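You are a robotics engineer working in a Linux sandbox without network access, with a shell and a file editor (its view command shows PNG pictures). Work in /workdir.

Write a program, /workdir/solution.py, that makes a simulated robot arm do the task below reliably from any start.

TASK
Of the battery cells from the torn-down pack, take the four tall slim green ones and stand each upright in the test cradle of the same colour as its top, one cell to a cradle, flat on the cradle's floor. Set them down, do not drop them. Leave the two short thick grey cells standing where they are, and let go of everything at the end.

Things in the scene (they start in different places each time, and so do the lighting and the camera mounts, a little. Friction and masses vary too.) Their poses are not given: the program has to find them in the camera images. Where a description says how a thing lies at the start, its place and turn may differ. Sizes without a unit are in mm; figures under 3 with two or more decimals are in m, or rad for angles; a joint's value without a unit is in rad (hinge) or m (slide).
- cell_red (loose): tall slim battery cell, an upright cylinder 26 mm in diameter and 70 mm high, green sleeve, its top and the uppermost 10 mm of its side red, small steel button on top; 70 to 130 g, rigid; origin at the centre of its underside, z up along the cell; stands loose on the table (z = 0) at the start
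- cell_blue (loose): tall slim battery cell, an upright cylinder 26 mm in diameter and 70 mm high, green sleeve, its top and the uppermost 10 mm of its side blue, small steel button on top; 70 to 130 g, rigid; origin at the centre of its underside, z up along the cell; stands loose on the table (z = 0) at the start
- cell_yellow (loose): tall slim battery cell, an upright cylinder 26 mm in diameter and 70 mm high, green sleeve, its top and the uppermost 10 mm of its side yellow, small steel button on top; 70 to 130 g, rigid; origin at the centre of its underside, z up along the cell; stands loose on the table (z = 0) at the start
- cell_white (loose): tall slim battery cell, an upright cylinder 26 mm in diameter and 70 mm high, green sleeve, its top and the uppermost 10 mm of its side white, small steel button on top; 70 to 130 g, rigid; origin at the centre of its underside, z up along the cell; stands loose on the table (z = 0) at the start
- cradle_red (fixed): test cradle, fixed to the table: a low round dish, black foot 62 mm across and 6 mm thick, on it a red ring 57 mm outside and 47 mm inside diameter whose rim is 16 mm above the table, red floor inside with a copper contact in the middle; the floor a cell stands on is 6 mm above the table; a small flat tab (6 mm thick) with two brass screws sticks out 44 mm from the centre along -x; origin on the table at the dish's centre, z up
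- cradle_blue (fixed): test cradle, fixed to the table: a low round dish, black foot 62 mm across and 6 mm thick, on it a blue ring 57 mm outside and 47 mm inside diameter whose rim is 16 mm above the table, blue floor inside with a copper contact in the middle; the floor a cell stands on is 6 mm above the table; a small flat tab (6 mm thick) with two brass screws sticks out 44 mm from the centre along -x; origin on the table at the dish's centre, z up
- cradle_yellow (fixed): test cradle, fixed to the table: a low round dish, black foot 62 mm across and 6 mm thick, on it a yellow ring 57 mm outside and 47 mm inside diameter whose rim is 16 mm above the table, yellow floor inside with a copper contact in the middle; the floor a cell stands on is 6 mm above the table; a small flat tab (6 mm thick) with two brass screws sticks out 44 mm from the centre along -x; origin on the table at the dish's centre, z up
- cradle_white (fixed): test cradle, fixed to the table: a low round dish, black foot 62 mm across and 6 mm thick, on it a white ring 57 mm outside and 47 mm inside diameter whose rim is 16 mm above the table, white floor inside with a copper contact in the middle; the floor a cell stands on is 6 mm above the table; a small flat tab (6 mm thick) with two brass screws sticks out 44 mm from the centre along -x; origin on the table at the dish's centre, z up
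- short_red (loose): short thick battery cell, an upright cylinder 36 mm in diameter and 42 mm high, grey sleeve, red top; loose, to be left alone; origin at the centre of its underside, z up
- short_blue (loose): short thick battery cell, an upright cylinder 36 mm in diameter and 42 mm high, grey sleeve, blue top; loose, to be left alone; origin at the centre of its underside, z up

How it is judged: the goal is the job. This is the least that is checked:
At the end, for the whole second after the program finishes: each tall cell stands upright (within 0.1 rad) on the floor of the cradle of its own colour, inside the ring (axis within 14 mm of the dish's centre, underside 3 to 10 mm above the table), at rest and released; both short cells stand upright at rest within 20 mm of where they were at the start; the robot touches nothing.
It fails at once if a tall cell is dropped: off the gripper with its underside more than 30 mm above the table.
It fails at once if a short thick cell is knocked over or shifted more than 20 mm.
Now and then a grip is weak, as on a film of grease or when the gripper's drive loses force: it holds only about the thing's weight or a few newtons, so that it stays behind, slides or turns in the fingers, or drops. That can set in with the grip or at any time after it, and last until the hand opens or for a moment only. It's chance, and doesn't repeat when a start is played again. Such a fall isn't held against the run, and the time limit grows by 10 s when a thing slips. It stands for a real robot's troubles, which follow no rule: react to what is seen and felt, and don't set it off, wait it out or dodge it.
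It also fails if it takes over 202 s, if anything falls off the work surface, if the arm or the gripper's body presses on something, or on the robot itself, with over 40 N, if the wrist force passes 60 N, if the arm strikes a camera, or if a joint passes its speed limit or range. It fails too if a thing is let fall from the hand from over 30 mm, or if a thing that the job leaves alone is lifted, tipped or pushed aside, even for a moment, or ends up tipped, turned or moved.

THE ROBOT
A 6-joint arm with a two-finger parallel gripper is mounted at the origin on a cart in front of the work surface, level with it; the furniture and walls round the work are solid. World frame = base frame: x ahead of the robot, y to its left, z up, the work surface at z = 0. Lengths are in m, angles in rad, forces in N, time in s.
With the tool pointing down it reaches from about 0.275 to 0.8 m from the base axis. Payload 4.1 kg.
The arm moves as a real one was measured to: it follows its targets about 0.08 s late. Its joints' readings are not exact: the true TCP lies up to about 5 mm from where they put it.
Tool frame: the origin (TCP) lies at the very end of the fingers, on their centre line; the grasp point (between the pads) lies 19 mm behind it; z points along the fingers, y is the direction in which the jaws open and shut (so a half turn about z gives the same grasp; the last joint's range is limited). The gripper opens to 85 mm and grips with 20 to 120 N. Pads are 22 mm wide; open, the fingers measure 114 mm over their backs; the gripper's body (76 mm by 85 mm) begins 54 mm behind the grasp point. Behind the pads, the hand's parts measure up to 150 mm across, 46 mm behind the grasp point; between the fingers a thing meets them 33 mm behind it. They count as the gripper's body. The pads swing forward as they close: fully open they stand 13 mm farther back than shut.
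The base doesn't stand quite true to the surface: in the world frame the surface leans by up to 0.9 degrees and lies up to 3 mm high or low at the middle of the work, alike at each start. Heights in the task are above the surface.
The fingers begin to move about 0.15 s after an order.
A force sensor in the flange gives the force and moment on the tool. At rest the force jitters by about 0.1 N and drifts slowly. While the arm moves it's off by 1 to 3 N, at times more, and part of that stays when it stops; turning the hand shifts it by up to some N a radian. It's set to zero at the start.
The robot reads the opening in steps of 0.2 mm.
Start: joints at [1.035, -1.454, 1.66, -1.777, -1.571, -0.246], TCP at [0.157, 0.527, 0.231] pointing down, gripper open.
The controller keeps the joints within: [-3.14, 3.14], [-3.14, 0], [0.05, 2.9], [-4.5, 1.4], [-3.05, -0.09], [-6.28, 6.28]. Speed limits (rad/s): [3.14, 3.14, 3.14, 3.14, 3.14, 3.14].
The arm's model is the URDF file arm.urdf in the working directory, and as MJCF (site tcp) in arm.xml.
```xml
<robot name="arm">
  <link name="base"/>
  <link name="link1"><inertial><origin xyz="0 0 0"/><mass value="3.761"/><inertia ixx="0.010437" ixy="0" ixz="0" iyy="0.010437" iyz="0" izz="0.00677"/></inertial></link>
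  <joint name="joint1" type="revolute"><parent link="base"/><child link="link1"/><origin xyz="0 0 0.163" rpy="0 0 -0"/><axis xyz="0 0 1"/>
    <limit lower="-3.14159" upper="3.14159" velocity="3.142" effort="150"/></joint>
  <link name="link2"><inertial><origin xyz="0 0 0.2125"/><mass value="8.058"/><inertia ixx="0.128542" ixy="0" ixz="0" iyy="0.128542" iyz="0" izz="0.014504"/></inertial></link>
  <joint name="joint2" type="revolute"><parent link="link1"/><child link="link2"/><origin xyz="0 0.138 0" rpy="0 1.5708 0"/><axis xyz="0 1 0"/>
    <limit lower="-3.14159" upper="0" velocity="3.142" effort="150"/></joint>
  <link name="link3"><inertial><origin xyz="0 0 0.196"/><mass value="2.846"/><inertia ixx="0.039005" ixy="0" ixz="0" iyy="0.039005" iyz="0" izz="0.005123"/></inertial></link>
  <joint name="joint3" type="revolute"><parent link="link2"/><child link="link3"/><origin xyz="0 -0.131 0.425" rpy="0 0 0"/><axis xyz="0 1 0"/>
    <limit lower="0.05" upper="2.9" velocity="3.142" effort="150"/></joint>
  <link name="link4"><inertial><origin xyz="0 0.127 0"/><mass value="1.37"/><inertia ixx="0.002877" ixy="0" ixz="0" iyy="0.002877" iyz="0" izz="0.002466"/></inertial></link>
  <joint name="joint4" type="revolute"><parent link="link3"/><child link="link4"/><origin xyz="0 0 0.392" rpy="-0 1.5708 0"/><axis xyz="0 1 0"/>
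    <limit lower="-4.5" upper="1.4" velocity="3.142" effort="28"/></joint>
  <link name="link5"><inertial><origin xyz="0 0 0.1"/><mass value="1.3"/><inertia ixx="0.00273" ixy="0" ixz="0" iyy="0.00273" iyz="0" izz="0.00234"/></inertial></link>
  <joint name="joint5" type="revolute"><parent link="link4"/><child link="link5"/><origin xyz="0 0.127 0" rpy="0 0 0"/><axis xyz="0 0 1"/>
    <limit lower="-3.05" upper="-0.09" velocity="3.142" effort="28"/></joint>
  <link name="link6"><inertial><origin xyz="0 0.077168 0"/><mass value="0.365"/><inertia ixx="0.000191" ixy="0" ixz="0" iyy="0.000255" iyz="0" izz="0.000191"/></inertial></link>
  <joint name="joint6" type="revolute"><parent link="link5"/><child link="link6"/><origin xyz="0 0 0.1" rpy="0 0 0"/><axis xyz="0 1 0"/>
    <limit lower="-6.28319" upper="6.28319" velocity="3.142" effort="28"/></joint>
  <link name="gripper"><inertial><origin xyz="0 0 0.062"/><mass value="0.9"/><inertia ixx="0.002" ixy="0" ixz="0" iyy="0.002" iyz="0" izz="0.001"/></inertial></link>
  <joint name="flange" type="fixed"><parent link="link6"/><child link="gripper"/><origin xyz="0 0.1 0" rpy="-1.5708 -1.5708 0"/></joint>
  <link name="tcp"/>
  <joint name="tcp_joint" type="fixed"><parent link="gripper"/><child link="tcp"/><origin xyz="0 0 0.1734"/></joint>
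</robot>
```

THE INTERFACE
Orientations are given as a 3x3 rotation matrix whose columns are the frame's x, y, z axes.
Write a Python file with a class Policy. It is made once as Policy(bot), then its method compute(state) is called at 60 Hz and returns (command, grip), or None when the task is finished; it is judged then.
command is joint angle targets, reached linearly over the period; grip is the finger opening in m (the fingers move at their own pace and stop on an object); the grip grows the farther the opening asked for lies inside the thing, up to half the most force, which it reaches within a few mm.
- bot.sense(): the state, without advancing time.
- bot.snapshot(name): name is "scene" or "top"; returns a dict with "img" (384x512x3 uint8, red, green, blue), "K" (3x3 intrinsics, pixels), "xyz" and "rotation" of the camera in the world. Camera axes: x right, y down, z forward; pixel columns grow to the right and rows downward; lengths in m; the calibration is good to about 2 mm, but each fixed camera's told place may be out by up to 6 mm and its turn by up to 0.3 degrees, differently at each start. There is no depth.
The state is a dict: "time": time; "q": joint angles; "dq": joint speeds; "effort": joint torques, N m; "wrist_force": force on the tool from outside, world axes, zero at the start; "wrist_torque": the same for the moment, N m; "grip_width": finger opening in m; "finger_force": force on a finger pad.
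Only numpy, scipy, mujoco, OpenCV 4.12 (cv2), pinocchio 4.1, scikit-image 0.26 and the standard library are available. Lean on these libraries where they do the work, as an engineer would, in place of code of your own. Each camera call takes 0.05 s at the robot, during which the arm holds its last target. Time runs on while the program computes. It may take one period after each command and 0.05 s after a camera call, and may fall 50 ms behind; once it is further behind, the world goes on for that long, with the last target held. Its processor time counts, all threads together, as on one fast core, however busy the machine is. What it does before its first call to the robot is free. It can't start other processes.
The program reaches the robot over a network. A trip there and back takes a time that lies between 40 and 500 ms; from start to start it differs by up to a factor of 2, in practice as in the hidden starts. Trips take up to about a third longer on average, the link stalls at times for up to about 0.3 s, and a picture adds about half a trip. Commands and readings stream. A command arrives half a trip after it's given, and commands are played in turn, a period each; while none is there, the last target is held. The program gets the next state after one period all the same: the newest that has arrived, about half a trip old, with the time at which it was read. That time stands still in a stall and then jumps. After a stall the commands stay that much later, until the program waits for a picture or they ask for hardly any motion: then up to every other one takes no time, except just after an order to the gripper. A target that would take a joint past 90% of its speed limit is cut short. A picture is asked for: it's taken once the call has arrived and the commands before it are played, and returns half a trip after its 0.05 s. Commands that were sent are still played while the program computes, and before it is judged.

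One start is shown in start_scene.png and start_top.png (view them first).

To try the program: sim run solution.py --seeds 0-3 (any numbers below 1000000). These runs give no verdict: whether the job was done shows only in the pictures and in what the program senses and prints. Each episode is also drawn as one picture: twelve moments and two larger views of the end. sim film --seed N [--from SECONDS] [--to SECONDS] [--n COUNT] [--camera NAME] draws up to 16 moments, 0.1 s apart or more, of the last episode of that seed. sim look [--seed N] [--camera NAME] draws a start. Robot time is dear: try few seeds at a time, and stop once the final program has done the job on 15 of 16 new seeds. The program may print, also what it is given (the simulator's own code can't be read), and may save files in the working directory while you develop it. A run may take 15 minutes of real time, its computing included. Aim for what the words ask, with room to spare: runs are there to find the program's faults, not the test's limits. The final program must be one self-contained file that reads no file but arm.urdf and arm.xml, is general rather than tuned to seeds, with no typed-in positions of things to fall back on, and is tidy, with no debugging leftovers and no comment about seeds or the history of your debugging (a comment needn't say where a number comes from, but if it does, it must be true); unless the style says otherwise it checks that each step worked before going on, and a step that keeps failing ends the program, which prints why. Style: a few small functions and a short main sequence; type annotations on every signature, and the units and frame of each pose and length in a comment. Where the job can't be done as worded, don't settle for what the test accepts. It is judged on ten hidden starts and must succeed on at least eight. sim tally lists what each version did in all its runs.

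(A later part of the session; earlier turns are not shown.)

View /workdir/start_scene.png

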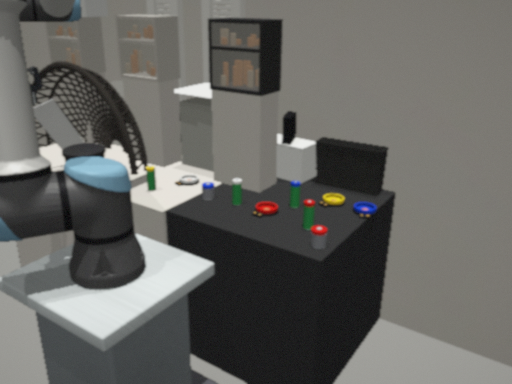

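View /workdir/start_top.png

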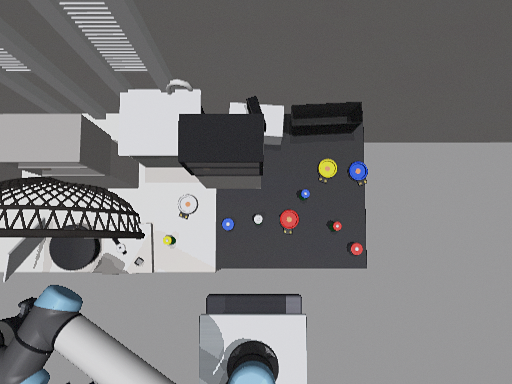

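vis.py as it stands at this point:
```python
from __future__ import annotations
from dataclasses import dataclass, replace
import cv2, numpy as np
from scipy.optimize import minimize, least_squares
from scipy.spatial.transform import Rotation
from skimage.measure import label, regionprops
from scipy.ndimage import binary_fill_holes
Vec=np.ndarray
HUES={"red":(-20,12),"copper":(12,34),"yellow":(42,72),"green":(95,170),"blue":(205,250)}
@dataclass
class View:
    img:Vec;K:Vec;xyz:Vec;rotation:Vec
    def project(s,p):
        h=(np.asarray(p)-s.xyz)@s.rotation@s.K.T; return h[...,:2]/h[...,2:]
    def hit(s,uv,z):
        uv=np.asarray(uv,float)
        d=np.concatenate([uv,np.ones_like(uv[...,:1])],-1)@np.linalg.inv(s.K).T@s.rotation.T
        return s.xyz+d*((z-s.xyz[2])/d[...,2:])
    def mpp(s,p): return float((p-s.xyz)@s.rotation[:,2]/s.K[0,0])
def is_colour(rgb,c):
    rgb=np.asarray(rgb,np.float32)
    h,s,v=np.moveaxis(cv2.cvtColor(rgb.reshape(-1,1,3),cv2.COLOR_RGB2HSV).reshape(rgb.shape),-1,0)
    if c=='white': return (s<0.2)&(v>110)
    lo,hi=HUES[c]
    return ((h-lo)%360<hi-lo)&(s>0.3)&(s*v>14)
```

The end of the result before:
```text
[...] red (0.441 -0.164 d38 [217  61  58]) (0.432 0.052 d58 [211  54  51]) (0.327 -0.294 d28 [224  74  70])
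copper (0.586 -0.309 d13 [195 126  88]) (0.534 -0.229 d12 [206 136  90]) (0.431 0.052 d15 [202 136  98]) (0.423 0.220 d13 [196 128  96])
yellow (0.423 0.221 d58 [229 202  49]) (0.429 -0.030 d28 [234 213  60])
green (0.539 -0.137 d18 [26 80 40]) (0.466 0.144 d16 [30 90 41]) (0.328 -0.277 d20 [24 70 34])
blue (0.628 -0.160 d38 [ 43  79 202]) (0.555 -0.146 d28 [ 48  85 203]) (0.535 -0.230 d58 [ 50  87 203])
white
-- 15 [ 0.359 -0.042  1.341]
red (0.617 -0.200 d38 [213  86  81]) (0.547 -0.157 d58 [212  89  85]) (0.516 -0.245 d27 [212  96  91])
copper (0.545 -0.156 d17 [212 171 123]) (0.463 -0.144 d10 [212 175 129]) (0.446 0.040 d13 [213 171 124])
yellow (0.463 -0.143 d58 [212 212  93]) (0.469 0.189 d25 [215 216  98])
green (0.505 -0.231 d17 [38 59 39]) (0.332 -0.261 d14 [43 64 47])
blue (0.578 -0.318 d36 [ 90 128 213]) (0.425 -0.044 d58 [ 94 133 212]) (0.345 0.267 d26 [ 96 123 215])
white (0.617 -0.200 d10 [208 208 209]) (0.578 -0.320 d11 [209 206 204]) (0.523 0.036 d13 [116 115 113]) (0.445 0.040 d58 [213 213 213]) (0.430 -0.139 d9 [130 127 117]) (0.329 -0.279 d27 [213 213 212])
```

```bash
cd /workdir; cat > exp1.py <<'E'
import numpy as np, mujoco, pickle, cv2
from scipy.spatial.transform import Rotation as Ro, Slerp
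from skimage.measure import label, regionprops
from scipy.ndimage import binary_fill_holes
m=mujoco.MjModel.from_xml_path('arm.xml'); d=mujoco.MjData(m)
def fk(q):
    d.qpos[:]=q; mujoco.mj_kinematics(m,d); return d.site_xpos[0].copy(), d.site_xmat[0].reshape(3,3).copy()
def ik(p,R,q):
    q=q.copy(); J=np.zeros((6,6))
    for _ in range(30):
        a,B=fk(q); e=np.r_[p-a,Ro.from_matrix(R@B.T).as_rotvec()]
        if abs(e).max()<1e-6: break
        mujoco.mj_comPos(m,d); mujoco.mj_jacSite(m,d,J[:3],J[3:],0); q+=np.linalg.solve(J,e)
    return q
class Policy:
    def __init__(s,bot):
        s.bot=bot; s.st=bot.sense(); s.q=s.st['q'].copy(); s.g=.085; s.log=[]; s.pics=[]; s.gen=s.main(); s.tag=''
    def compute(s,st):
        s.st=st; s.log.append((s.tag,s.q.copy(),s.g,st))
        try: next(s.gen)
        except StopIteration:
            pickle.dump((s.log,s.pics),open('exp1.pkl','wb')); return None
        return s.q,s.g
    def move(s,p,R=None,v=.25):
        p0,R0=fk(s.q); R=R0 if R is None else R; p=np.array(p); rv=Ro.from_matrix(R@R0.T).as_rotvec()
        n=int(60*max(.4,1.6*np.linalg.norm(p-p0)/v,1.6*np.linalg.norm(rv)/1.2))
        for i in range(1,n+1):
            u=i/n;u=u*u*(3-2*u); s.q=ik(p0+u*(p-p0),Ro.from_rotvec(u*rv).as_matrix()@R0,s.q); yield
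    def wait(s,t):
        for _ in range(int(t*60)): yield
    def pic(s):
        yield from s.wait(.2)
        s.pics.append((s.q.copy(),s.bot.snapshot('top'),s.bot.snapshot('scene')))
    def main(s):
        yield from s.pic()
        t=s.pics[0][1]; h=cv2.cvtColor(t['img'].astype(np.float32),cv2.COLOR_RGB2HSV)
        def find(lo,hi,a0,a1,z):
            for r in regionprops(label(binary_fill_holes((h[...,0]>lo)&(h[...,0]<hi)&(h[...,1]>.4)))):
                if a0<r.area<a1:
                    v=t['rotation']@np.linalg.solve(t['K'],[*r.centroid[::-1],1]); return t['xyz']+v*(z-t['xyz'][2])/v[2]
        c=find(42,72,55,95,.07); k=find(42,72,250,400,.016); print(c,k,fk(s.q)[1])
        R=np.array([[1.,0,0],[0,-1,0],[0,0,-1]])
        if fk(s.q)[1][0,0]<0: R=R@np.diag([-1.,-1,1])
        yield from s.move([.28,.15,.2],R)
        for p in [(.35,.15,.15),(.38,-.05,.15),(.33,-.28,.15),(.6,-.22,.15)]:
            yield from s.move(p); yield from s.pic()
        yield from s.move([c[0],c[1],.15]); yield from s.pic()
        s.tag='down'; yield from s.move([c[0],c[1],.032],v=.12); yield from s.pic()
        s.tag='close'
        for g in (.04,.03,.026,.025,.024,.023,.022,.020,.015):
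            s.g=g; yield from s.wait(.6)
        s.g=.023; yield from s.wait(.6)
        s.tag='lift'; yield from s.move([c[0],c[1],.15],v=.15); yield from s.pic()
        s.tag='carry'; yield from s.move([k[0],k[1],.15]); yield from s.pic()
        s.tag='lower'; yield from s.move([k[0],k[1],.06],v=.12); yield from s.pic()
        yield from s.wait(.8); s.tag='touch'
        f0=s.st['wrist_force'].copy(); z=.06
        while s.st['wrist_force'][2]-f0[2]<4 and z>.02:
            z=min(z,max(z-.006/60,fk(s.st['q'])[0][2]-.0015)); s.q=ik(np.array([k[0],k[1],z]),R,s.q); yield
        zc=fk(s.st['q'])[0][2]; print(z,zc)
        s.tag='hold'; yield from s.wait(1)
        s.tag='back'; yield from s.move([k[0],k[1],zc]); yield from s.wait(.6)
        s.tag='open'; s.g=.06; yield from s.wait(1.2)
        s.tag='up'; yield from s.move([k[0],k[1],.15],v=.15)
        yield from s.move([.3,0,.18]);yield from s.move([.16,.33,.18]); yield from s.pic()
E
sim run exp1.py --seeds 0
```

```text
seed 0: ran (55.76 s)
  peaks (forces smoothed over 0.04 s; joint_speed as a share of its limit): {'wrist_N': 18.56, 'joint_speed': 0.29}
  printed:
    [ 0.38127234 -0.2519443   0.07      ] [ 0.48837484 -0.30800164  0.016     ] [[ 2.85753530e-01  9.58303146e-01 -1.32474084e-06]
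     [ 9.58303146e-01 -2.85753530e-01 -1.64011737e-05]
     [-1.60958457e-05  3.41718997e-06 -1.00000000e+00]]
    0.036728582994901254 0.03820865283594041
seed 0 drawn, picture: /workdir/pics/film_17_0.png
1 run
```

View /workdir/pics/film_17_0.png

```bash
cd /workdir; cat > t2.py <<'E'
from exp1 import *
np.set_printoptions(precision=2,suppress=True,linewidth=200)
log,pics=pickle.load(open('exp1.pkl','rb'))
for i,(tag,q,g,st) in enumerate(log):
    if tag and (i%18==0 or (tag in('hold',) and i%3==0)): print(i,tag,'%.2f'%st['time'],fk(q)[0]*1e3,(fk(st['q'])[0]-fk(q)[0])*1e3,g,'%.1f'%(st['grip_width']*1e3),'%.1f'%st['finger_force'],st['wrist_force'])
cv2.imwrite('a.png',np.vstack([np.hstack([cv2.resize(pics[j][1]['img'][50:310,130:450,::-1],None,fx=1.6,fy=1.6) for j in r]) for r in ([1,2,3],[4,5,6],[7,9,10])]))
cv2.imwrite('b.png',np.vstack([np.hstack([cv2.resize(pics[j][2]['img'][100:260,220:400,::-1],None,fx=3,fy=3) for j in r]) for r in ([5,6,7],[8,9,10])]))
E
python t2.py
```

View /workdir/a.png

View /workdir/b.png

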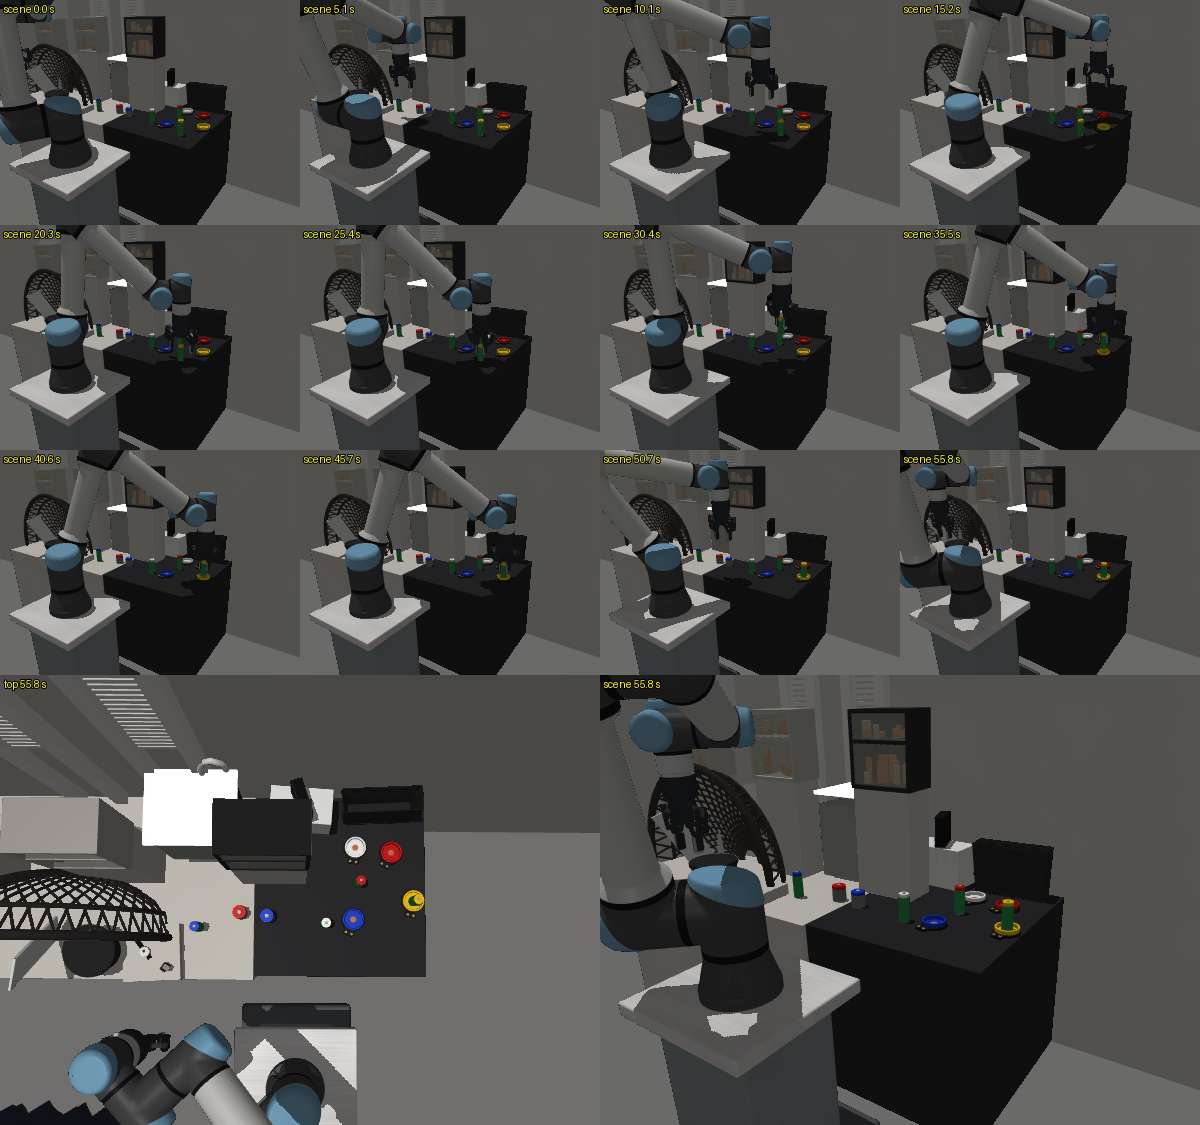

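```text
630 down 18.34 [ 381.27 -251.94  140.91] [-0.    0.    9.09] 0.085 85.1 0.0 [ 6.69 -7.16 -0.11]
648 down 18.67 [ 381.27 -251.94  114.85] [ 0.04 -0.05 34.56] 0.085 85.1 0.0 [ 6.26 -6.96 -0.08]
666 down 18.96 [ 381.27 -251.94   81.62] [ 0.05 -0.06 53.46] 0.085 85.1 0.0 [ 6.96 -7.2   0.29]
684 down 19.27 [ 381.27 -251.94   51.15] [ 0.04 -0.04 54.13] 0.085 85.1 0.0 [ 5.58 -7.1  -0.34]
702 down 19.57 [ 381.27 -251.94   33.38] [ 0.01 -0.02 38.5 ] 0.085 85.1 0.0 [ 6.95 -7.24  0.12]
720 down 19.83 [ 381.27 -251.94   32.  ] [-0.02  0.02 14.69] 0.085 85.1 0.0 [ 6.02 -7.19 -0.77]
738 close 21.49 [ 381.27 -251.94   32.  ] [-0. -0.  0.] 0.04 85.1 0.0 [ 6.48 -6.74  0.13]
756 close 21.80 [ 381.27 -251.94   32.  ] [ 0. -0.  0.] 0.04 81.6 0.0 [ 6.72 -6.9  -0.02]
774 close 22.07 [ 381.27 -251.94   32.  ] [ 0. -0. -0.] 0.03 43.5 0.0 [ 6.85 -6.82  0.33]
792 close 22.38 [ 381.27 -251.94   32.  ] [ 0. -0.  0.] 0.03 40.0 0.0 [ 6.62 -6.96  0.11]
810 close 22.71 [ 381.27 -251.94   32.  ] [-0.   -0.01  0.  ] 0.026 30.0 0.0 [ 6.86 -6.62  0.15]
828 close 23.02 [ 381.27 -251.94   32.  ] [ 0.  0. -0.] 0.026 30.0 0.0 [ 6.6 -6.8  0.3]
846 close 23.30 [ 381.27 -251.94   32.  ] [0.   0.02 0.  ] 0.025 26.1 0.7 [ 6.65 -6.55  0.28]
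864 close 23.62 [ 381.27 -251.94   32.  ] [ 0.    0.02 -0.  ] 0.025 26.1 0.7 [ 6.4  -6.6   0.17]
882 close 23.93 [ 381.27 -251.94   32.  ] [ 0.04 -0.02  0.06] 0.024 25.5 21.2 [ 6.33 -6.6   1.84]
900 close 24.06 [ 381.27 -251.94   32.  ] [ 0.04 -0.02  0.06] 0.024 25.5 21.2 [ 6.27 -6.61  1.89]
918 close 24.52 [ 381.27 -251.94   32.  ] [ 0.08 -0.06  0.14] 0.023 24.9 45.7 [ 5.98 -6.28  3.43]
936 close 24.81 [ 381.27 -251.94   32.  ] [ 0.08 -0.06  0.13] 0.023 24.9 45.7 [ 5.85 -6.32  3.3 ]
954 close 25.12 [ 381.27 -251.94   32.  ] [ 0.1  -0.09  0.17] 0.022 24.7 58.5 [ 5.98 -6.59  3.91]
972 close 25.39 [ 381.27 -251.94   32.  ] [ 0.1  -0.09  0.17] 0.022 24.7 58.5 [ 6.1  -6.3   3.76]
990 close 25.72 [ 381.27 -251.94   32.  ] [ 0.1  -0.1   0.17] 0.02 24.7 58.5 [ 5.86 -5.94  3.63]
1008 close 26.02 [ 381.27 -251.94   32.  ] [ 0.09 -0.09  0.16] 0.02 24.7 58.5 [ 6.15 -6.23  3.75]
1026 close 26.31 [ 381.27 -251.94   32.  ] [ 0.1  -0.09  0.17] 0.015 24.7 58.5 [ 6.17 -6.46  3.65]
1044 close 26.62 [ 381.27 -251.94   32.  ] [ 0.1  -0.09  0.17] 0.015 24.7 58.5 [ 6.13 -6.28  3.66]
1062 close 26.91 [ 381.27 -251.94   32.  ] [ 0.1  -0.09  0.17] 0.023 24.7 58.5 [ 6.06 -6.19  3.68]
1080 close 27.18 [ 381.27 -251.94   32.  ] [ 0.1  -0.09  0.17] 0.023 24.7 58.5 [ 6.13 -6.38  3.77]
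1098 lift 27.52 [ 381.27 -251.94   49.13] [  0.1   -0.09 -16.96] 0.023 24.7 58.5 [ 6.16 -6.08  3.91]
1116 lift 27.78 [ 381.27 -251.94   87.46] [  0.1   -0.09 -55.29] 0.023 24.7 58.5 [ 6.13 -6.09  3.85]
1134 lift 28.12 [ 381.27 -251.94  127.43] [ -0.13   0.14 -84.08] 0.023 24.7 58.8 [ 6.03 -6.72 -1.65]
1152 lift 28.42 [ 381.27 -251.94  149.45] [ -0.04   0.04 -70.62] 0.023 24.7 58.8 [ 5.19 -7.12 -0.9 ]
1170 carry 30.15 [ 382.58 -252.63  150.  ] [-1.35  0.73 -0.08] 0.023 24.7 58.8 [ 6.25 -7.53 -1.55]
1188 carry 30.52 [ 427.86 -276.33  150.  ] [-46.62  24.43  -0.09] 0.023 24.7 58.8 [ 6.36 -7.4  -1.6 ]
1206 carry 30.82 [ 481.69 -304.5   150.  ] [-88.43  46.31   0.06] 0.023 24.7 58.8 [ 5.34 -6.32 -0.7 ]
1224 carry 31.12 [ 488.37 -308.    150.  ] [-40.48  21.12   0.05] 0.023 24.7 58.8 [ 6.59 -7.77 -1.59]
1242 lower 32.81 [ 488.37 -308.    136.99] [-0.05  0.04 12.9 ] 0.023 24.7 58.8 [ 6.16 -6.64 -1.31]
1260 lower 33.11 [ 488.37 -308.    105.95] [ 0.02 -0.01 42.57] 0.023 24.7 58.8 [ 6.32 -6.6  -0.33]
1278 lower 33.40 [ 488.37 -308.     74.42] [ 0.02 -0.01 54.99] 0.023 24.7 58.8 [ 6.34 -6.71 -0.43]
1296 lower 33.72 [ 488.37 -308.     60.  ] [-0.03  0.04 35.79] 0.023 24.7 58.8 [ 6.49 -6.7  -1.35]
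1314 lower 35.37 [ 488.37 -308.     60.  ] [-0.05  0.05 -0.1 ] 0.023 24.7 58.8 [ 6.7  -6.91 -0.78]
1332 lower 35.64 [ 488.37 -308.     60.  ] [-0.05  0.05 -0.1 ] 0.023 24.7 58.8 [ 6.88 -7.2  -0.79]
1350 lower 35.97 [ 488.37 -308.     60.  ] [-0.05  0.05 -0.1 ] 0.023 24.7 58.8 [ 6.65 -7.17 -1.  ]
1368 touch 36.26 [ 488.37 -308.     58.8 ] [-0.06  0.05  1.09] 0.023 24.7 58.8 [ 6.3  -7.1  -1.13]
1386 touch 36.52 [ 488.37 -308.     58.4 ] [-0.05  0.05  1.5 ] 0.023 24.7 58.8 [ 6.58 -7.15 -0.86]
1404 touch 36.86 [ 488.37 -308.     56.85] [-0.06  0.06  1.49] 0.023 24.7 58.8 [ 6.32 -7.17 -0.61]
1422 touch 37.17 [ 488.37 -308.     56.54] [-0.04  0.05  1.41] 0.023 24.7 58.8 [ 6.61 -7.3  -0.6 ]
1440 touch 37.48 [ 488.37 -308.     55.19] [-0.06  0.06  1.5 ] 0.023 24.7 58.8 [ 6.97 -7.57 -0.71]
1458 touch 37.77 [ 488.37 -308.     54.64] [-0.04  0.04  1.43] 0.023 24.7 58.8 [ 6.15 -8.05 -0.54]
1476 touch 38.06 [ 488.37 -308.     53.57] [-0.06  0.06  1.5 ] 0.023 24.7 58.8 [ 6.33 -6.9  -0.95]
1494 touch 38.37 [ 488.37 -308.     52.68] [-0.04  0.05  1.44] 0.023 24.7 58.8 [ 7.18 -7.7  -0.46]
1512 touch 38.64 [ 488.37 -308.     51.91] [-0.05  0.05  1.5 ] 0.023 24.7 58.8 [ 6.86 -7.16 -0.95]
1530 touch 38.97 [ 488.37 -308.     50.69] [-0.05  0.05  1.43] 0.023 24.7 58.8 [ 7.05 -6.79 -1.18]
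1548 touch 39.27 [ 488.37 -308.     50.08] [-0.04  0.05  1.46] 0.023 24.7 58.8 [ 6.53 -6.64 -1.11]
1566 touch 39.55 [ 488.37 -308.     48.83] [-0.06  0.06  1.49] 0.023 24.7 58.8 [ 6.66 -6.75 -1.18]
1584 touch 39.88 [ 488.37 -308.     48.22] [-0.04  0.05  1.42] 0.023 24.7 58.8 [ 6.68 -6.37 -0.88]
1602 touch 40.14 [ 488.37 -308.     47.16] [-0.06  0.06  1.48] 0.023 24.7 58.8 [ 6.74 -6.78 -1.13]
1620 touch 40.42 [ 488.37 -308.     46.43] [-0.04  0.05  1.43] 0.023 24.7 58.8 [ 6.42 -6.43 -0.94]
1638 touch 40.77 [ 488.37 -308.     45.44] [-0.05  0.05  1.48] 0.023 24.7 58.8 [ 6.55 -6.24 -0.59]
1656 touch 41.06 [ 488.37 -308.     44.36] [-0.05  0.05  1.48] 0.023 24.7 58.8 [ 6.17 -6.42 -0.92]
1674 touch 41.38 [ 488.37 -308.     43.73] [-0.05  0.05  1.46] 0.023 24.7 58.8 [ 6.29 -6.47 -0.83]
1692 touch 41.67 [ 488.37 -308.     42.46] [-0.07  0.06  1.45] 0.023 24.7 58.8 [ 6.6  -6.27 -1.35]
1710 touch 41.96 [ 488.37 -308.     41.81] [-0.05  0.06  1.5 ] 0.023 24.7 58.8 [ 6.47 -6.72 -0.83]
1728 touch 42.27 [ 488.37 -308.     40.69] [-0.06  0.06  1.48] 0.023 24.7 58.8 [ 6.61 -6.95 -1.42]
1746 touch 42.53 [ 488.37 -308.     40.14] [-0.05  0.05  1.44] 0.023 24.7 58.8 [ 6.38 -6.96 -1.17]
1764 touch 42.87 [ 488.37 -308.     38.95] [-0.06  0.06  1.47] 0.023 24.7 58.8 [ 7.13 -6.7  -1.  ]
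1782 touch 43.12 [ 488.37 -308.     38.37] [-0.05  0.05  1.5 ] 0.023 24.7 58.8 [ 6.75 -6.64 -0.99]
1800 touch 43.47 [ 488.37 -308.     37.2 ] [-0.05  0.06  1.48] 0.023 24.7 58.8 [ 6.84 -6.52 -1.22]
1818 hold 43.77 [ 488.37 -308.     36.73] [ 0.14 -0.12  1.43] 0.023 24.7 59.5 [ 5.4  -5.46  7.89]
1821 hold 43.82 [ 488.37 -308.     36.73] [ 0.22 -0.2   1.39] 0.023 24.7 59.8 [ 5.29 -5.04  9.73]
1824 hold 43.86 [ 488.37 -308.     36.73] [ 0.28 -0.24  1.39] 0.023 24.7 59.8 [ 4.8  -5.03  9.88]
1827 hold 43.88 [ 488.37 -308.     36.73] [ 0.29 -0.26  1.38] 0.023 24.7 59.9 [ 5.   -5.4  10.48]
1830 hold 43.88 [ 488.37 -308.     36.73] [ 0.29 -0.26  1.38] 0.023 24.7 59.9 [ 5.   -5.4  10.48]
1833 hold 44.02 [ 488.37 -308.     36.73] [ 0.44 -0.39  1.32] 0.023 24.7 60.3 [ 4.74 -4.77 14.86]
1836 hold 44.07 [ 488.37 -308.     36.73] [ 0.48 -0.42  1.3 ] 0.023 24.7 60.5 [ 4.32 -4.81 15.95]
1839 hold 44.12 [ 488.37 -308.     36.73] [ 0.53 -0.48  1.28] 0.023 24.7 60.6 [ 4.08 -4.79 17.32]
1842 hold 44.17 [ 488.37 -308.     36.73] [ 0.55 -0.5   1.28] 0.023 24.7 60.6 [ 4.39 -4.47 17.34]
1845 hold 44.22 [ 488.37 -308.     36.73] [ 0.56 -0.5   1.28] 0.023 24.7 60.6 [ 4.12 -4.56 17.17]
1848 hold 44.27 [ 488.37 -308.     36.73] [ 0.57 -0.51  1.28] 0.023 24.7 60.7 [ 3.77 -4.24 17.92]
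1851 hold 44.32 [ 488.37 -308.     36.73] [ 0.56 -0.51  1.28] 0.023 24.7 60.7 [ 3.66 -4.38 17.99]
1854 hold 44.37 [ 488.37 -308.     36.73] [ 0.56 -0.5   1.27] 0.023 24.7 60.7 [ 3.81 -4.29 17.84]
1857 hold 44.42 [ 488.37 -308.     36.73] [ 0.57 -0.5   1.27] 0.023 24.7 60.7 [ 3.59 -4.13 18.13]
1860 hold 44.47 [ 488.37 -308.     36.73] [ 0.56 -0.5   1.28] 0.023 24.7 60.7 [ 3.56 -4.4  17.98]
1863 hold 44.51 [ 488.37 -308.     36.73] [ 0.57 -0.51  1.28] 0.023 24.7 60.7 [ 3.77 -4.36 17.7 ]
1866 hold 44.53 [ 488.37 -308.     36.73] [ 0.56 -0.51  1.28] 0.023 24.7 60.7 [ 3.86 -4.22 17.94]
1869 hold 44.62 [ 488.37 -308.     36.73] [ 0.57 -0.5   1.28] 0.023 24.7 60.7 [ 3.46 -4.55 18.1 ]
1872 hold 44.67 [ 488.37 -308.     36.73] [ 0.57 -0.5   1.28] 0.023 24.7 60.7 [ 3.73 -4.29 17.72]
1875 hold 44.73 [ 488.37 -308.     36.73] [ 0.56 -0.51  1.28] 0.023 24.7 60.7 [ 3.79 -4.54 17.93]
1890 back 44.98 [ 488.37 -308.     37.74] [ 0.57 -0.5   0.27] 0.023 24.7 60.7 [ 3.82 -4.31 17.96]
1908 back 45.25 [ 488.37 -308.     38.21] [ 0.56 -0.51 -0.19] 0.023 24.7 60.7 [ 3.95 -4.33 17.44]
1926 back 45.55 [ 488.37 -308.     38.21] [ 0.17 -0.19  0.03] 0.023 24.7 59.0 [ 6.62 -7.61  0.74]
1944 open 45.87 [ 488.37 -308.     38.21] [ 0.04 -0.04  0.05] 0.06 24.7 58.9 [ 6.72 -7.36  0.06]
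1962 open 46.17 [ 488.37 -308.     38.21] [ 0.04 -0.04  0.04] 0.06 24.7 58.9 [ 6.65 -7.37  0.08]
1980 open 46.47 [ 488.37 -308.     38.21] [0. 0. 0.] 0.06 51.6 0.0 [ 6.7  -7.19 -0.2 ]
1998 open 46.77 [ 488.37 -308.     38.21] [-0. -0.  0.] 0.06 60.0 0.0 [ 6.32 -7.25 -0.29]
2016 up 47.07 [ 488.37 -308.     43.14] [-0.   -0.   -4.93] 0.06 60.0 0.0 [ 6.28 -7.17 -0.26]
2034 up 47.36 [ 488.37 -308.     74.41] [  0.   -0.  -36.2] 0.06 60.0 0.0 [ 6.32 -7.22 -0.42]
2052 up 47.67 [ 488.37 -308.    116.01] [ -0.09   0.08 -67.33] 0.06 60.0 0.0 [ 6.45 -7.44 -0.9 ]
2070 up 47.95 [ 488.37 -308.    146.06] [  0.    -0.   -64.06] 0.06 60.0 0.0 [ 7.4  -6.35 -0.33]
2088 up 48.27 [ 485.59 -303.45  150.44] [  2.85  -4.61 -24.41] 0.06 60.0 0.0 [ 5.95 -7.37 -0.36]
2106 up 48.58 [ 468.52 -275.54  153.16] [ 19.95 -32.54  -4.  ] 0.06 60.0 0.0 [ 6.2  -7.48  0.4 ]
2124 up 48.88 [ 440.14 -229.13  157.68] [ 42.1  -68.9   -6.77] 0.06 60.0 0.0 [ 6.43 -7.49 -0.41]
2142 up 49.18 [ 405.34 -172.24  163.22] [ 55.62 -90.96  -8.87] 0.06 60.0 0.0 [ 5.97 -7.42 -0.05]
2160 up 49.45 [ 369.05 -112.9   169.  ] [  64.94 -106.13  -10.29] 0.06 60.0 0.0 [ 7.3  -7.63  0.71]
2178 up 49.77 [336.17 -59.13 174.24] [ 60.41 -98.67  -9.53] 0.06 60.0 0.0 [ 6.35 -8.35  0.17]
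2196 up 50.05 [311.6  -18.97 178.15] [ 51.83 -84.6   -8.14] 0.06 60.0 0.0 [ 7.79 -6.65 -0.77]
2214 up 50.34 [300.26  -0.42 179.96] [ 32.28 -52.63  -5.06] 0.06 60.0 0.0 [ 6.66 -6.85  0.09]
2232 up 50.67 [295.33  11.   180.  ] [ 12.75 -24.11  -1.22] 0.06 60.0 0.0 [ 6.15 -5.41  0.34]
2250 up 50.98 [279.54  48.22 180.  ] [ 20.4  -47.99   0.03] 0.06 60.0 0.0 [ 6.59 -7.43 -0.45]
2268 up 51.26 [256.24 103.15 180.  ] [ 39.92 -94.1   -0.03] 0.06 60.0 0.0 [ 6.84 -7.31  0.07]
2286 up 51.58 [229.23 166.81 180.  ] [  51.05 -120.13   -0.  ] 0.06 60.0 0.0 [ 7.09 -7.13 -0.76]
2304 up 51.88 [202.33 230.22 180.  ] [  54.98 -129.17    0.02] 0.06 60.0 0.0 [ 5.56 -7.47 -0.11]
2322 up 52.16 [179.35 284.4  180.  ] [  52.64 -123.55    0.05] 0.06 60.0 0.0 [ 6.6  -7.11 -0.52]
2340 up 52.48 [164.09 320.37 180.  ] [ 38.68 -90.77   0.07] 0.06 60.0 0.0 [ 6.9  -7.98  0.39]
2358 up 52.77 [160. 330. 180.] [ 20.23 -47.5    0.04] 0.06 60.0 0.0 [ 7.55 -5.87 -0.94]
```

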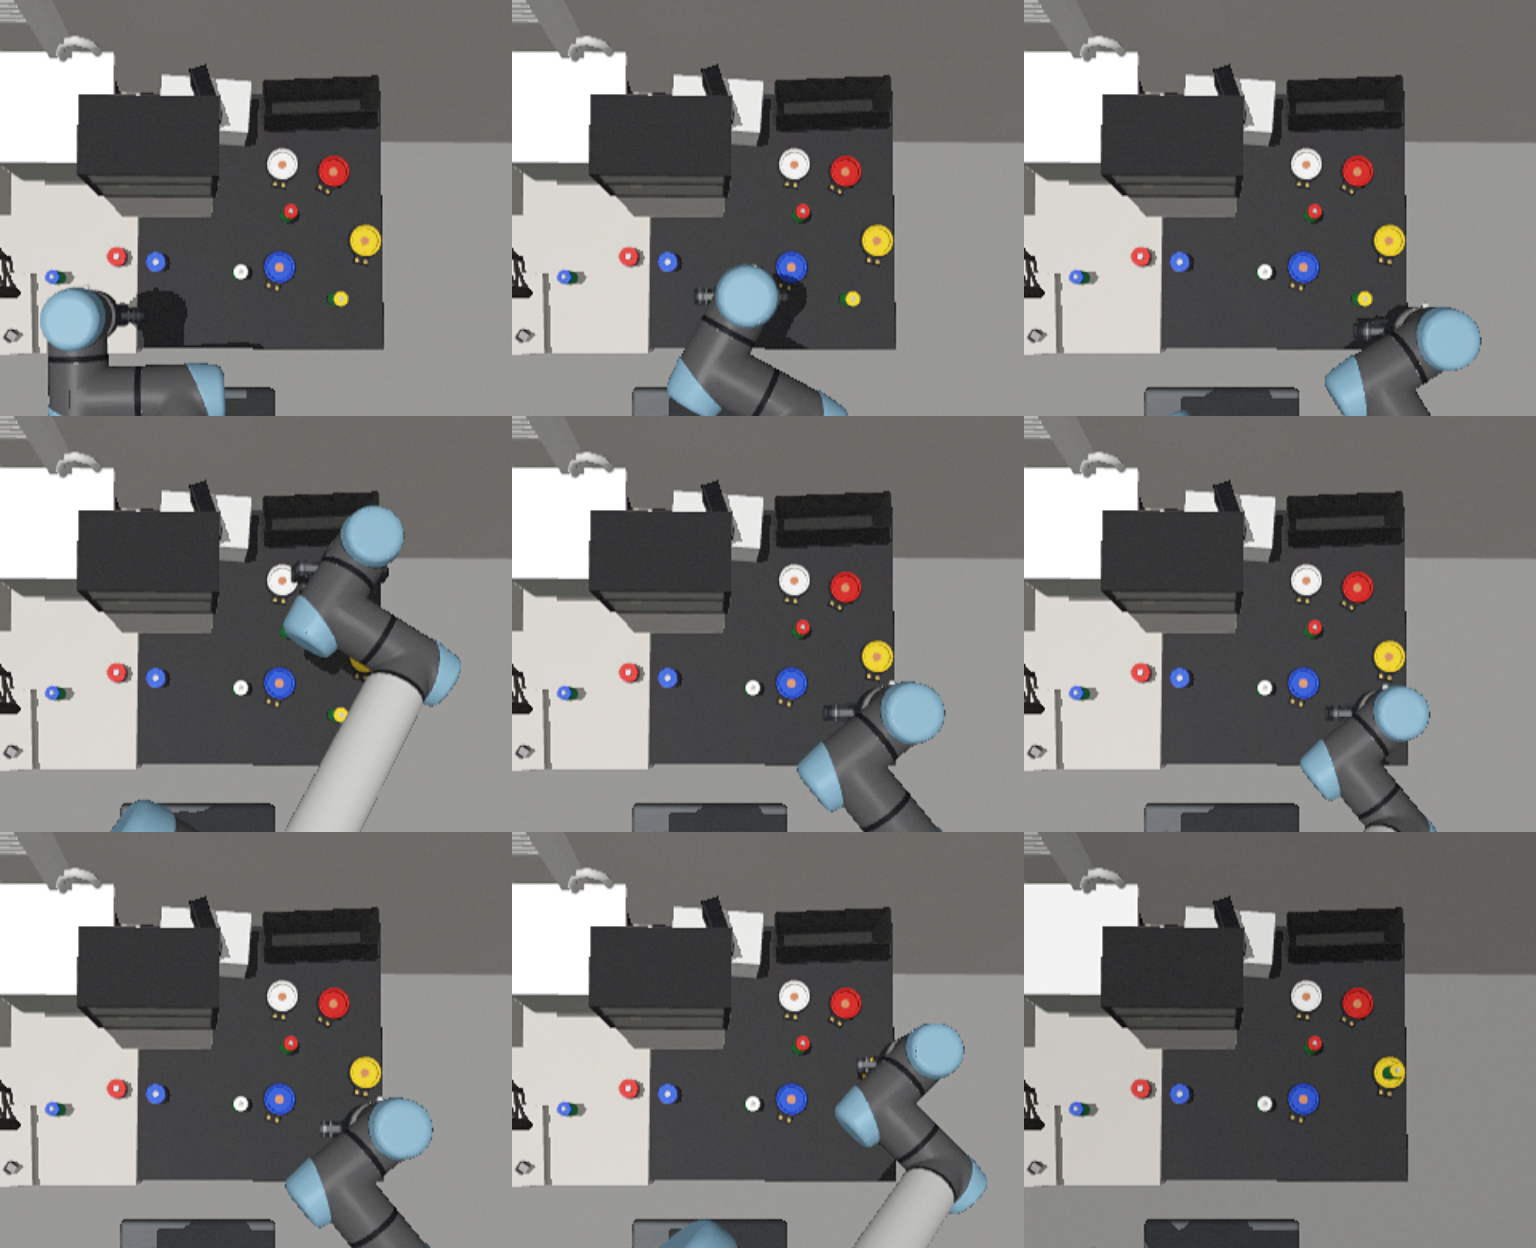

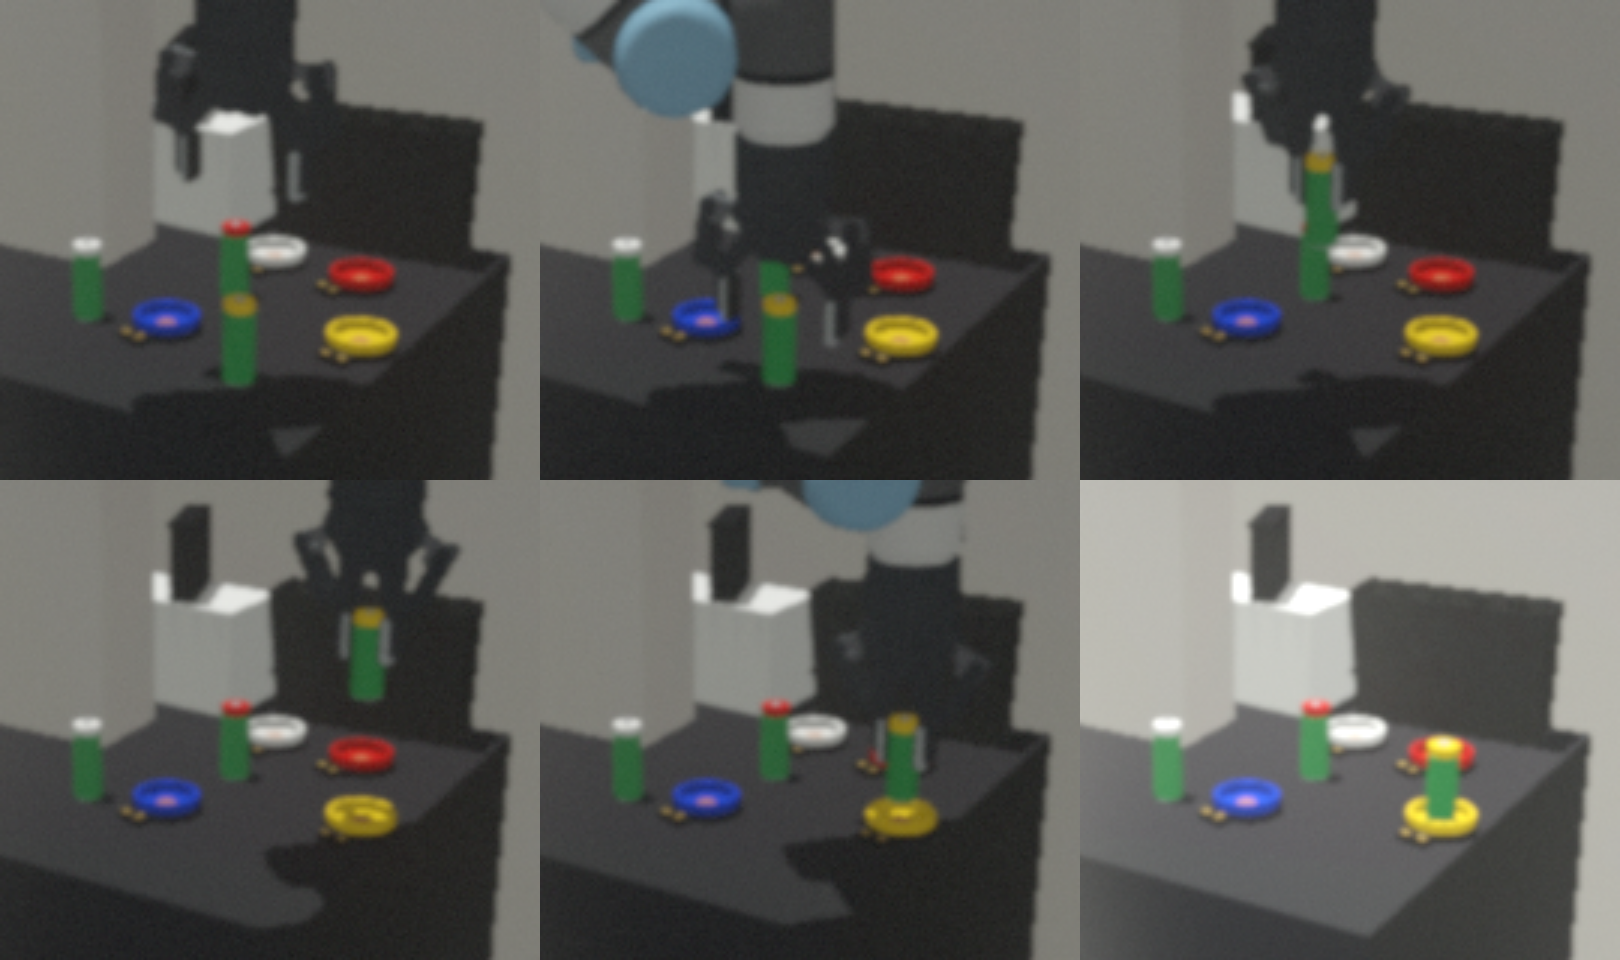

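```bash
cd /workdir; cat > t3.py <<'E'
from exp1 import *
from vis import *
import glob
np.set_printoptions(precision=2,suppress=True,linewidth=200)
log,pics=pickle.load(open('exp1.pkl','rb'))
obs=[]
for q,t,s in pics[1:10]:
    v=View(**t); p,R=fk(q); c=p-R[:,2]*.325; uv=v.project(c)
    h=cv2.cvtColor(v.img.astype(np.float32),cv2.COLOR_RGB2HSV)
    mask=(h[...,0]>185)&(h[...,0]<215)&(h[...,1]>.15)&(h[...,2]>70)
    L=label(mask); r=regionprops((L==L[int(uv[1]),int(uv[0])]).astype(int))[0]
    print(p,(v.hit(r.centroid[::-1],c[2])-c)*1e3,r.equivalent_diameter_area*v.mpp(c)*1e3,r.axis_major_length/r.axis_minor_length,h[int(uv[1]),int(uv[0])])
    obs.append((p,np.array(r.centroid[::-1])))
f=lambda x:np.concatenate([(v.hit(u,p[2]+x[0]/1e3)-p)[:2]*1e3-x[1:3]-x[3]*np.array([-p[1],p[0]-.4]) for p,u in obs])
r=least_squares(f,[325,0,0,0]);print(r.x,r.fun)
# shelf: top-face corners, and foot
for fn in sorted(glob.glob('cap/*')):
    v=View(**pickle.load(open(fn,'rb'))['top']); g=cv2.cvtColor(v.img,cv2.COLOR_RGB2GRAY).astype(np.float32)
    def edge(a,b):
        P=np.linspace(a,b,81); U=v.project(P).astype(np.float32); s=cv2.remap(g,U[None,:,0],U[None,:,1],1)[0]; i=np.argmax(abs(s[4:]-s[:-4]))+2; return P[i]*1e3
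    print(edge((.505,.05,0),(.54,.05,0))[0],edge((.57,.13,.472),(.57,.17,.472))[1],edge((.535,-.04,.472),(.535,0,.472))[1],edge((.26,-.1,0),(.3,-.1,0))[0],edge((.4,.1,0),(.4,.14,0))[1],edge((.4,-.35,0),(.4,-.31,0))[1],edge((.381,.27,.15),(.381,.305,.15))[1])
E
python t3.py
python -c "
import cv2,numpy as np
ims=[cv2.resize(cv2.imread(f'looks/scene_{s}.png')[50:230,20:230],None,fx=2.4,fy=2.4,interpolation=cv2.INTER_CUBIC) for s in (5,6,8,9,16,17)]
a=np.vstack([np.hstack(ims[i:i+3]) for i in range(0,6,3)])
cv2.imwrite('m.png',(255*(a/255.)**.7).astype(np.uint8))"
```

View /workdir/m.png

```text
[0.35 0.15 0.15] [ 4.68 -4.66  0.  ] 77.63107409447514 1.0868231988917898 [198.95   0.26 219.  ]
[ 0.38 -0.05  0.15] [2.91 1.06 0.  ] 77.19982508067775 1.0271642350531465 [200.34   0.27 218.  ]
[ 0.33 -0.28  0.15] [2.61 5.34 0.  ] 77.38052828874328 1.0872752192443407 [200.32   0.3  209.  ]
[ 0.6  -0.22  0.15] [-1.44  2.08  0.  ] 76.54136517995781 1.019863561793477 [201.64   0.29 208.  ]
[ 0.38 -0.25  0.15] [1.79 4.67 0.  ] 76.85855885998072 1.0697631662601168 [200.66   0.29 210.  ]
[ 0.38 -0.25  0.03] [1.47 4.86 0.  ] 76.96589233411521 1.0596607041008024 [201.64   0.29 211.  ]
[ 0.38 -0.25  0.15] [1.77 4.75 0.  ] 76.76678664156746 1.0705459990446258 [200.     0.29 210.  ]
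[ 0.49 -0.31  0.15] [-0.41  4.5   0.  ] 76.34390005785073 1.0661664933117116 [200.    0.3 208. ]
[ 0.49 -0.31  0.06] [-0.83  4.41  0.  ] 76.34367131054552 1.06533980952374 [199.05   0.3  208.  ]
[306.66   3.5   -0.52  -6.28] [-0.28 -1.1  -0.19  0.72 -0.1  -0.05  1.06 -0.42 -0.04  0.18 -0.38  0.95 -0.06  0.26  0.32 -0.51 -0.33 -0.03]
523.375 149.00000000000003 -24.0 280.0 120.00000000000001 -333.49999999999994 296.25
531.25 145.00000000000003 -30.0 288.5 113.0 -341.49999999999994 297.5625
527.75 141.0 -33.0 285.5 121.00000000000001 -349.0 287.9375
533.875 145.00000000000003 -30.0 288.0 115.0 -341.99999999999994 299.3125
523.8125 144.00000000000003 -28.0 282.5 114.5 -337.99999999999994 290.5625
526.4375 144.00000000000003 -28.999999999999996 284.5 113.0 -340.49999999999994 289.25
529.9375000000001 143.00000000000003 -32.0 285.5 109.50000000000001 -347.0 286.625
528.1875 142.00000000000003 -33.0 283.0 111.5 -346.5 288.8125
529.5000000000001 145.00000000000003 -30.5 285.0 112.5 -341.49999999999994 293.625
535.1875 147.00000000000003 -39.0 289.5 115.0 -339.49999999999994 274.37500000000006
529.5000000000001 144.00000000000003 -28.5 286.0 115.0 -340.99999999999994 292.75
528.1875 146.00000000000003 -27.0 283.5 116.5 -337.99999999999994 275.68750000000006
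520.3125000000001 144.00000000000003 -31.0 276.5 113.0 -345.0 291.875
532.1250000000001 146.00000000000003 -28.999999999999996 288.0 116.5 -341.49999999999994 293.625
525.5625 151.00000000000003 -23.0 283.0 119.00000000000001 -335.99999999999994 295.375
526.0 146.50000000000003 -28.0 283.0 117.0 -339.99999999999994 274.37500000000006
```

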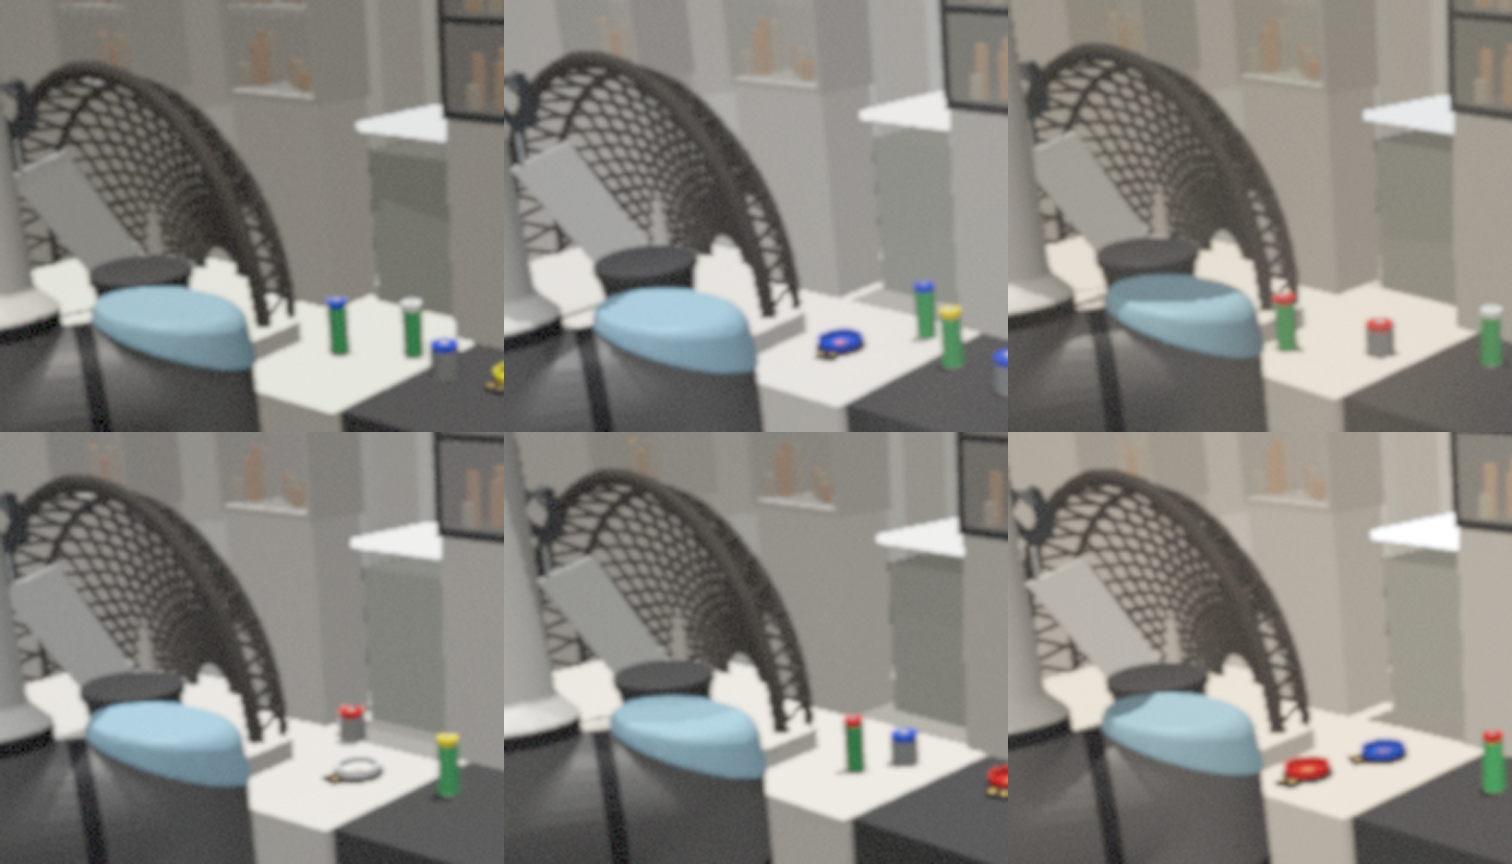

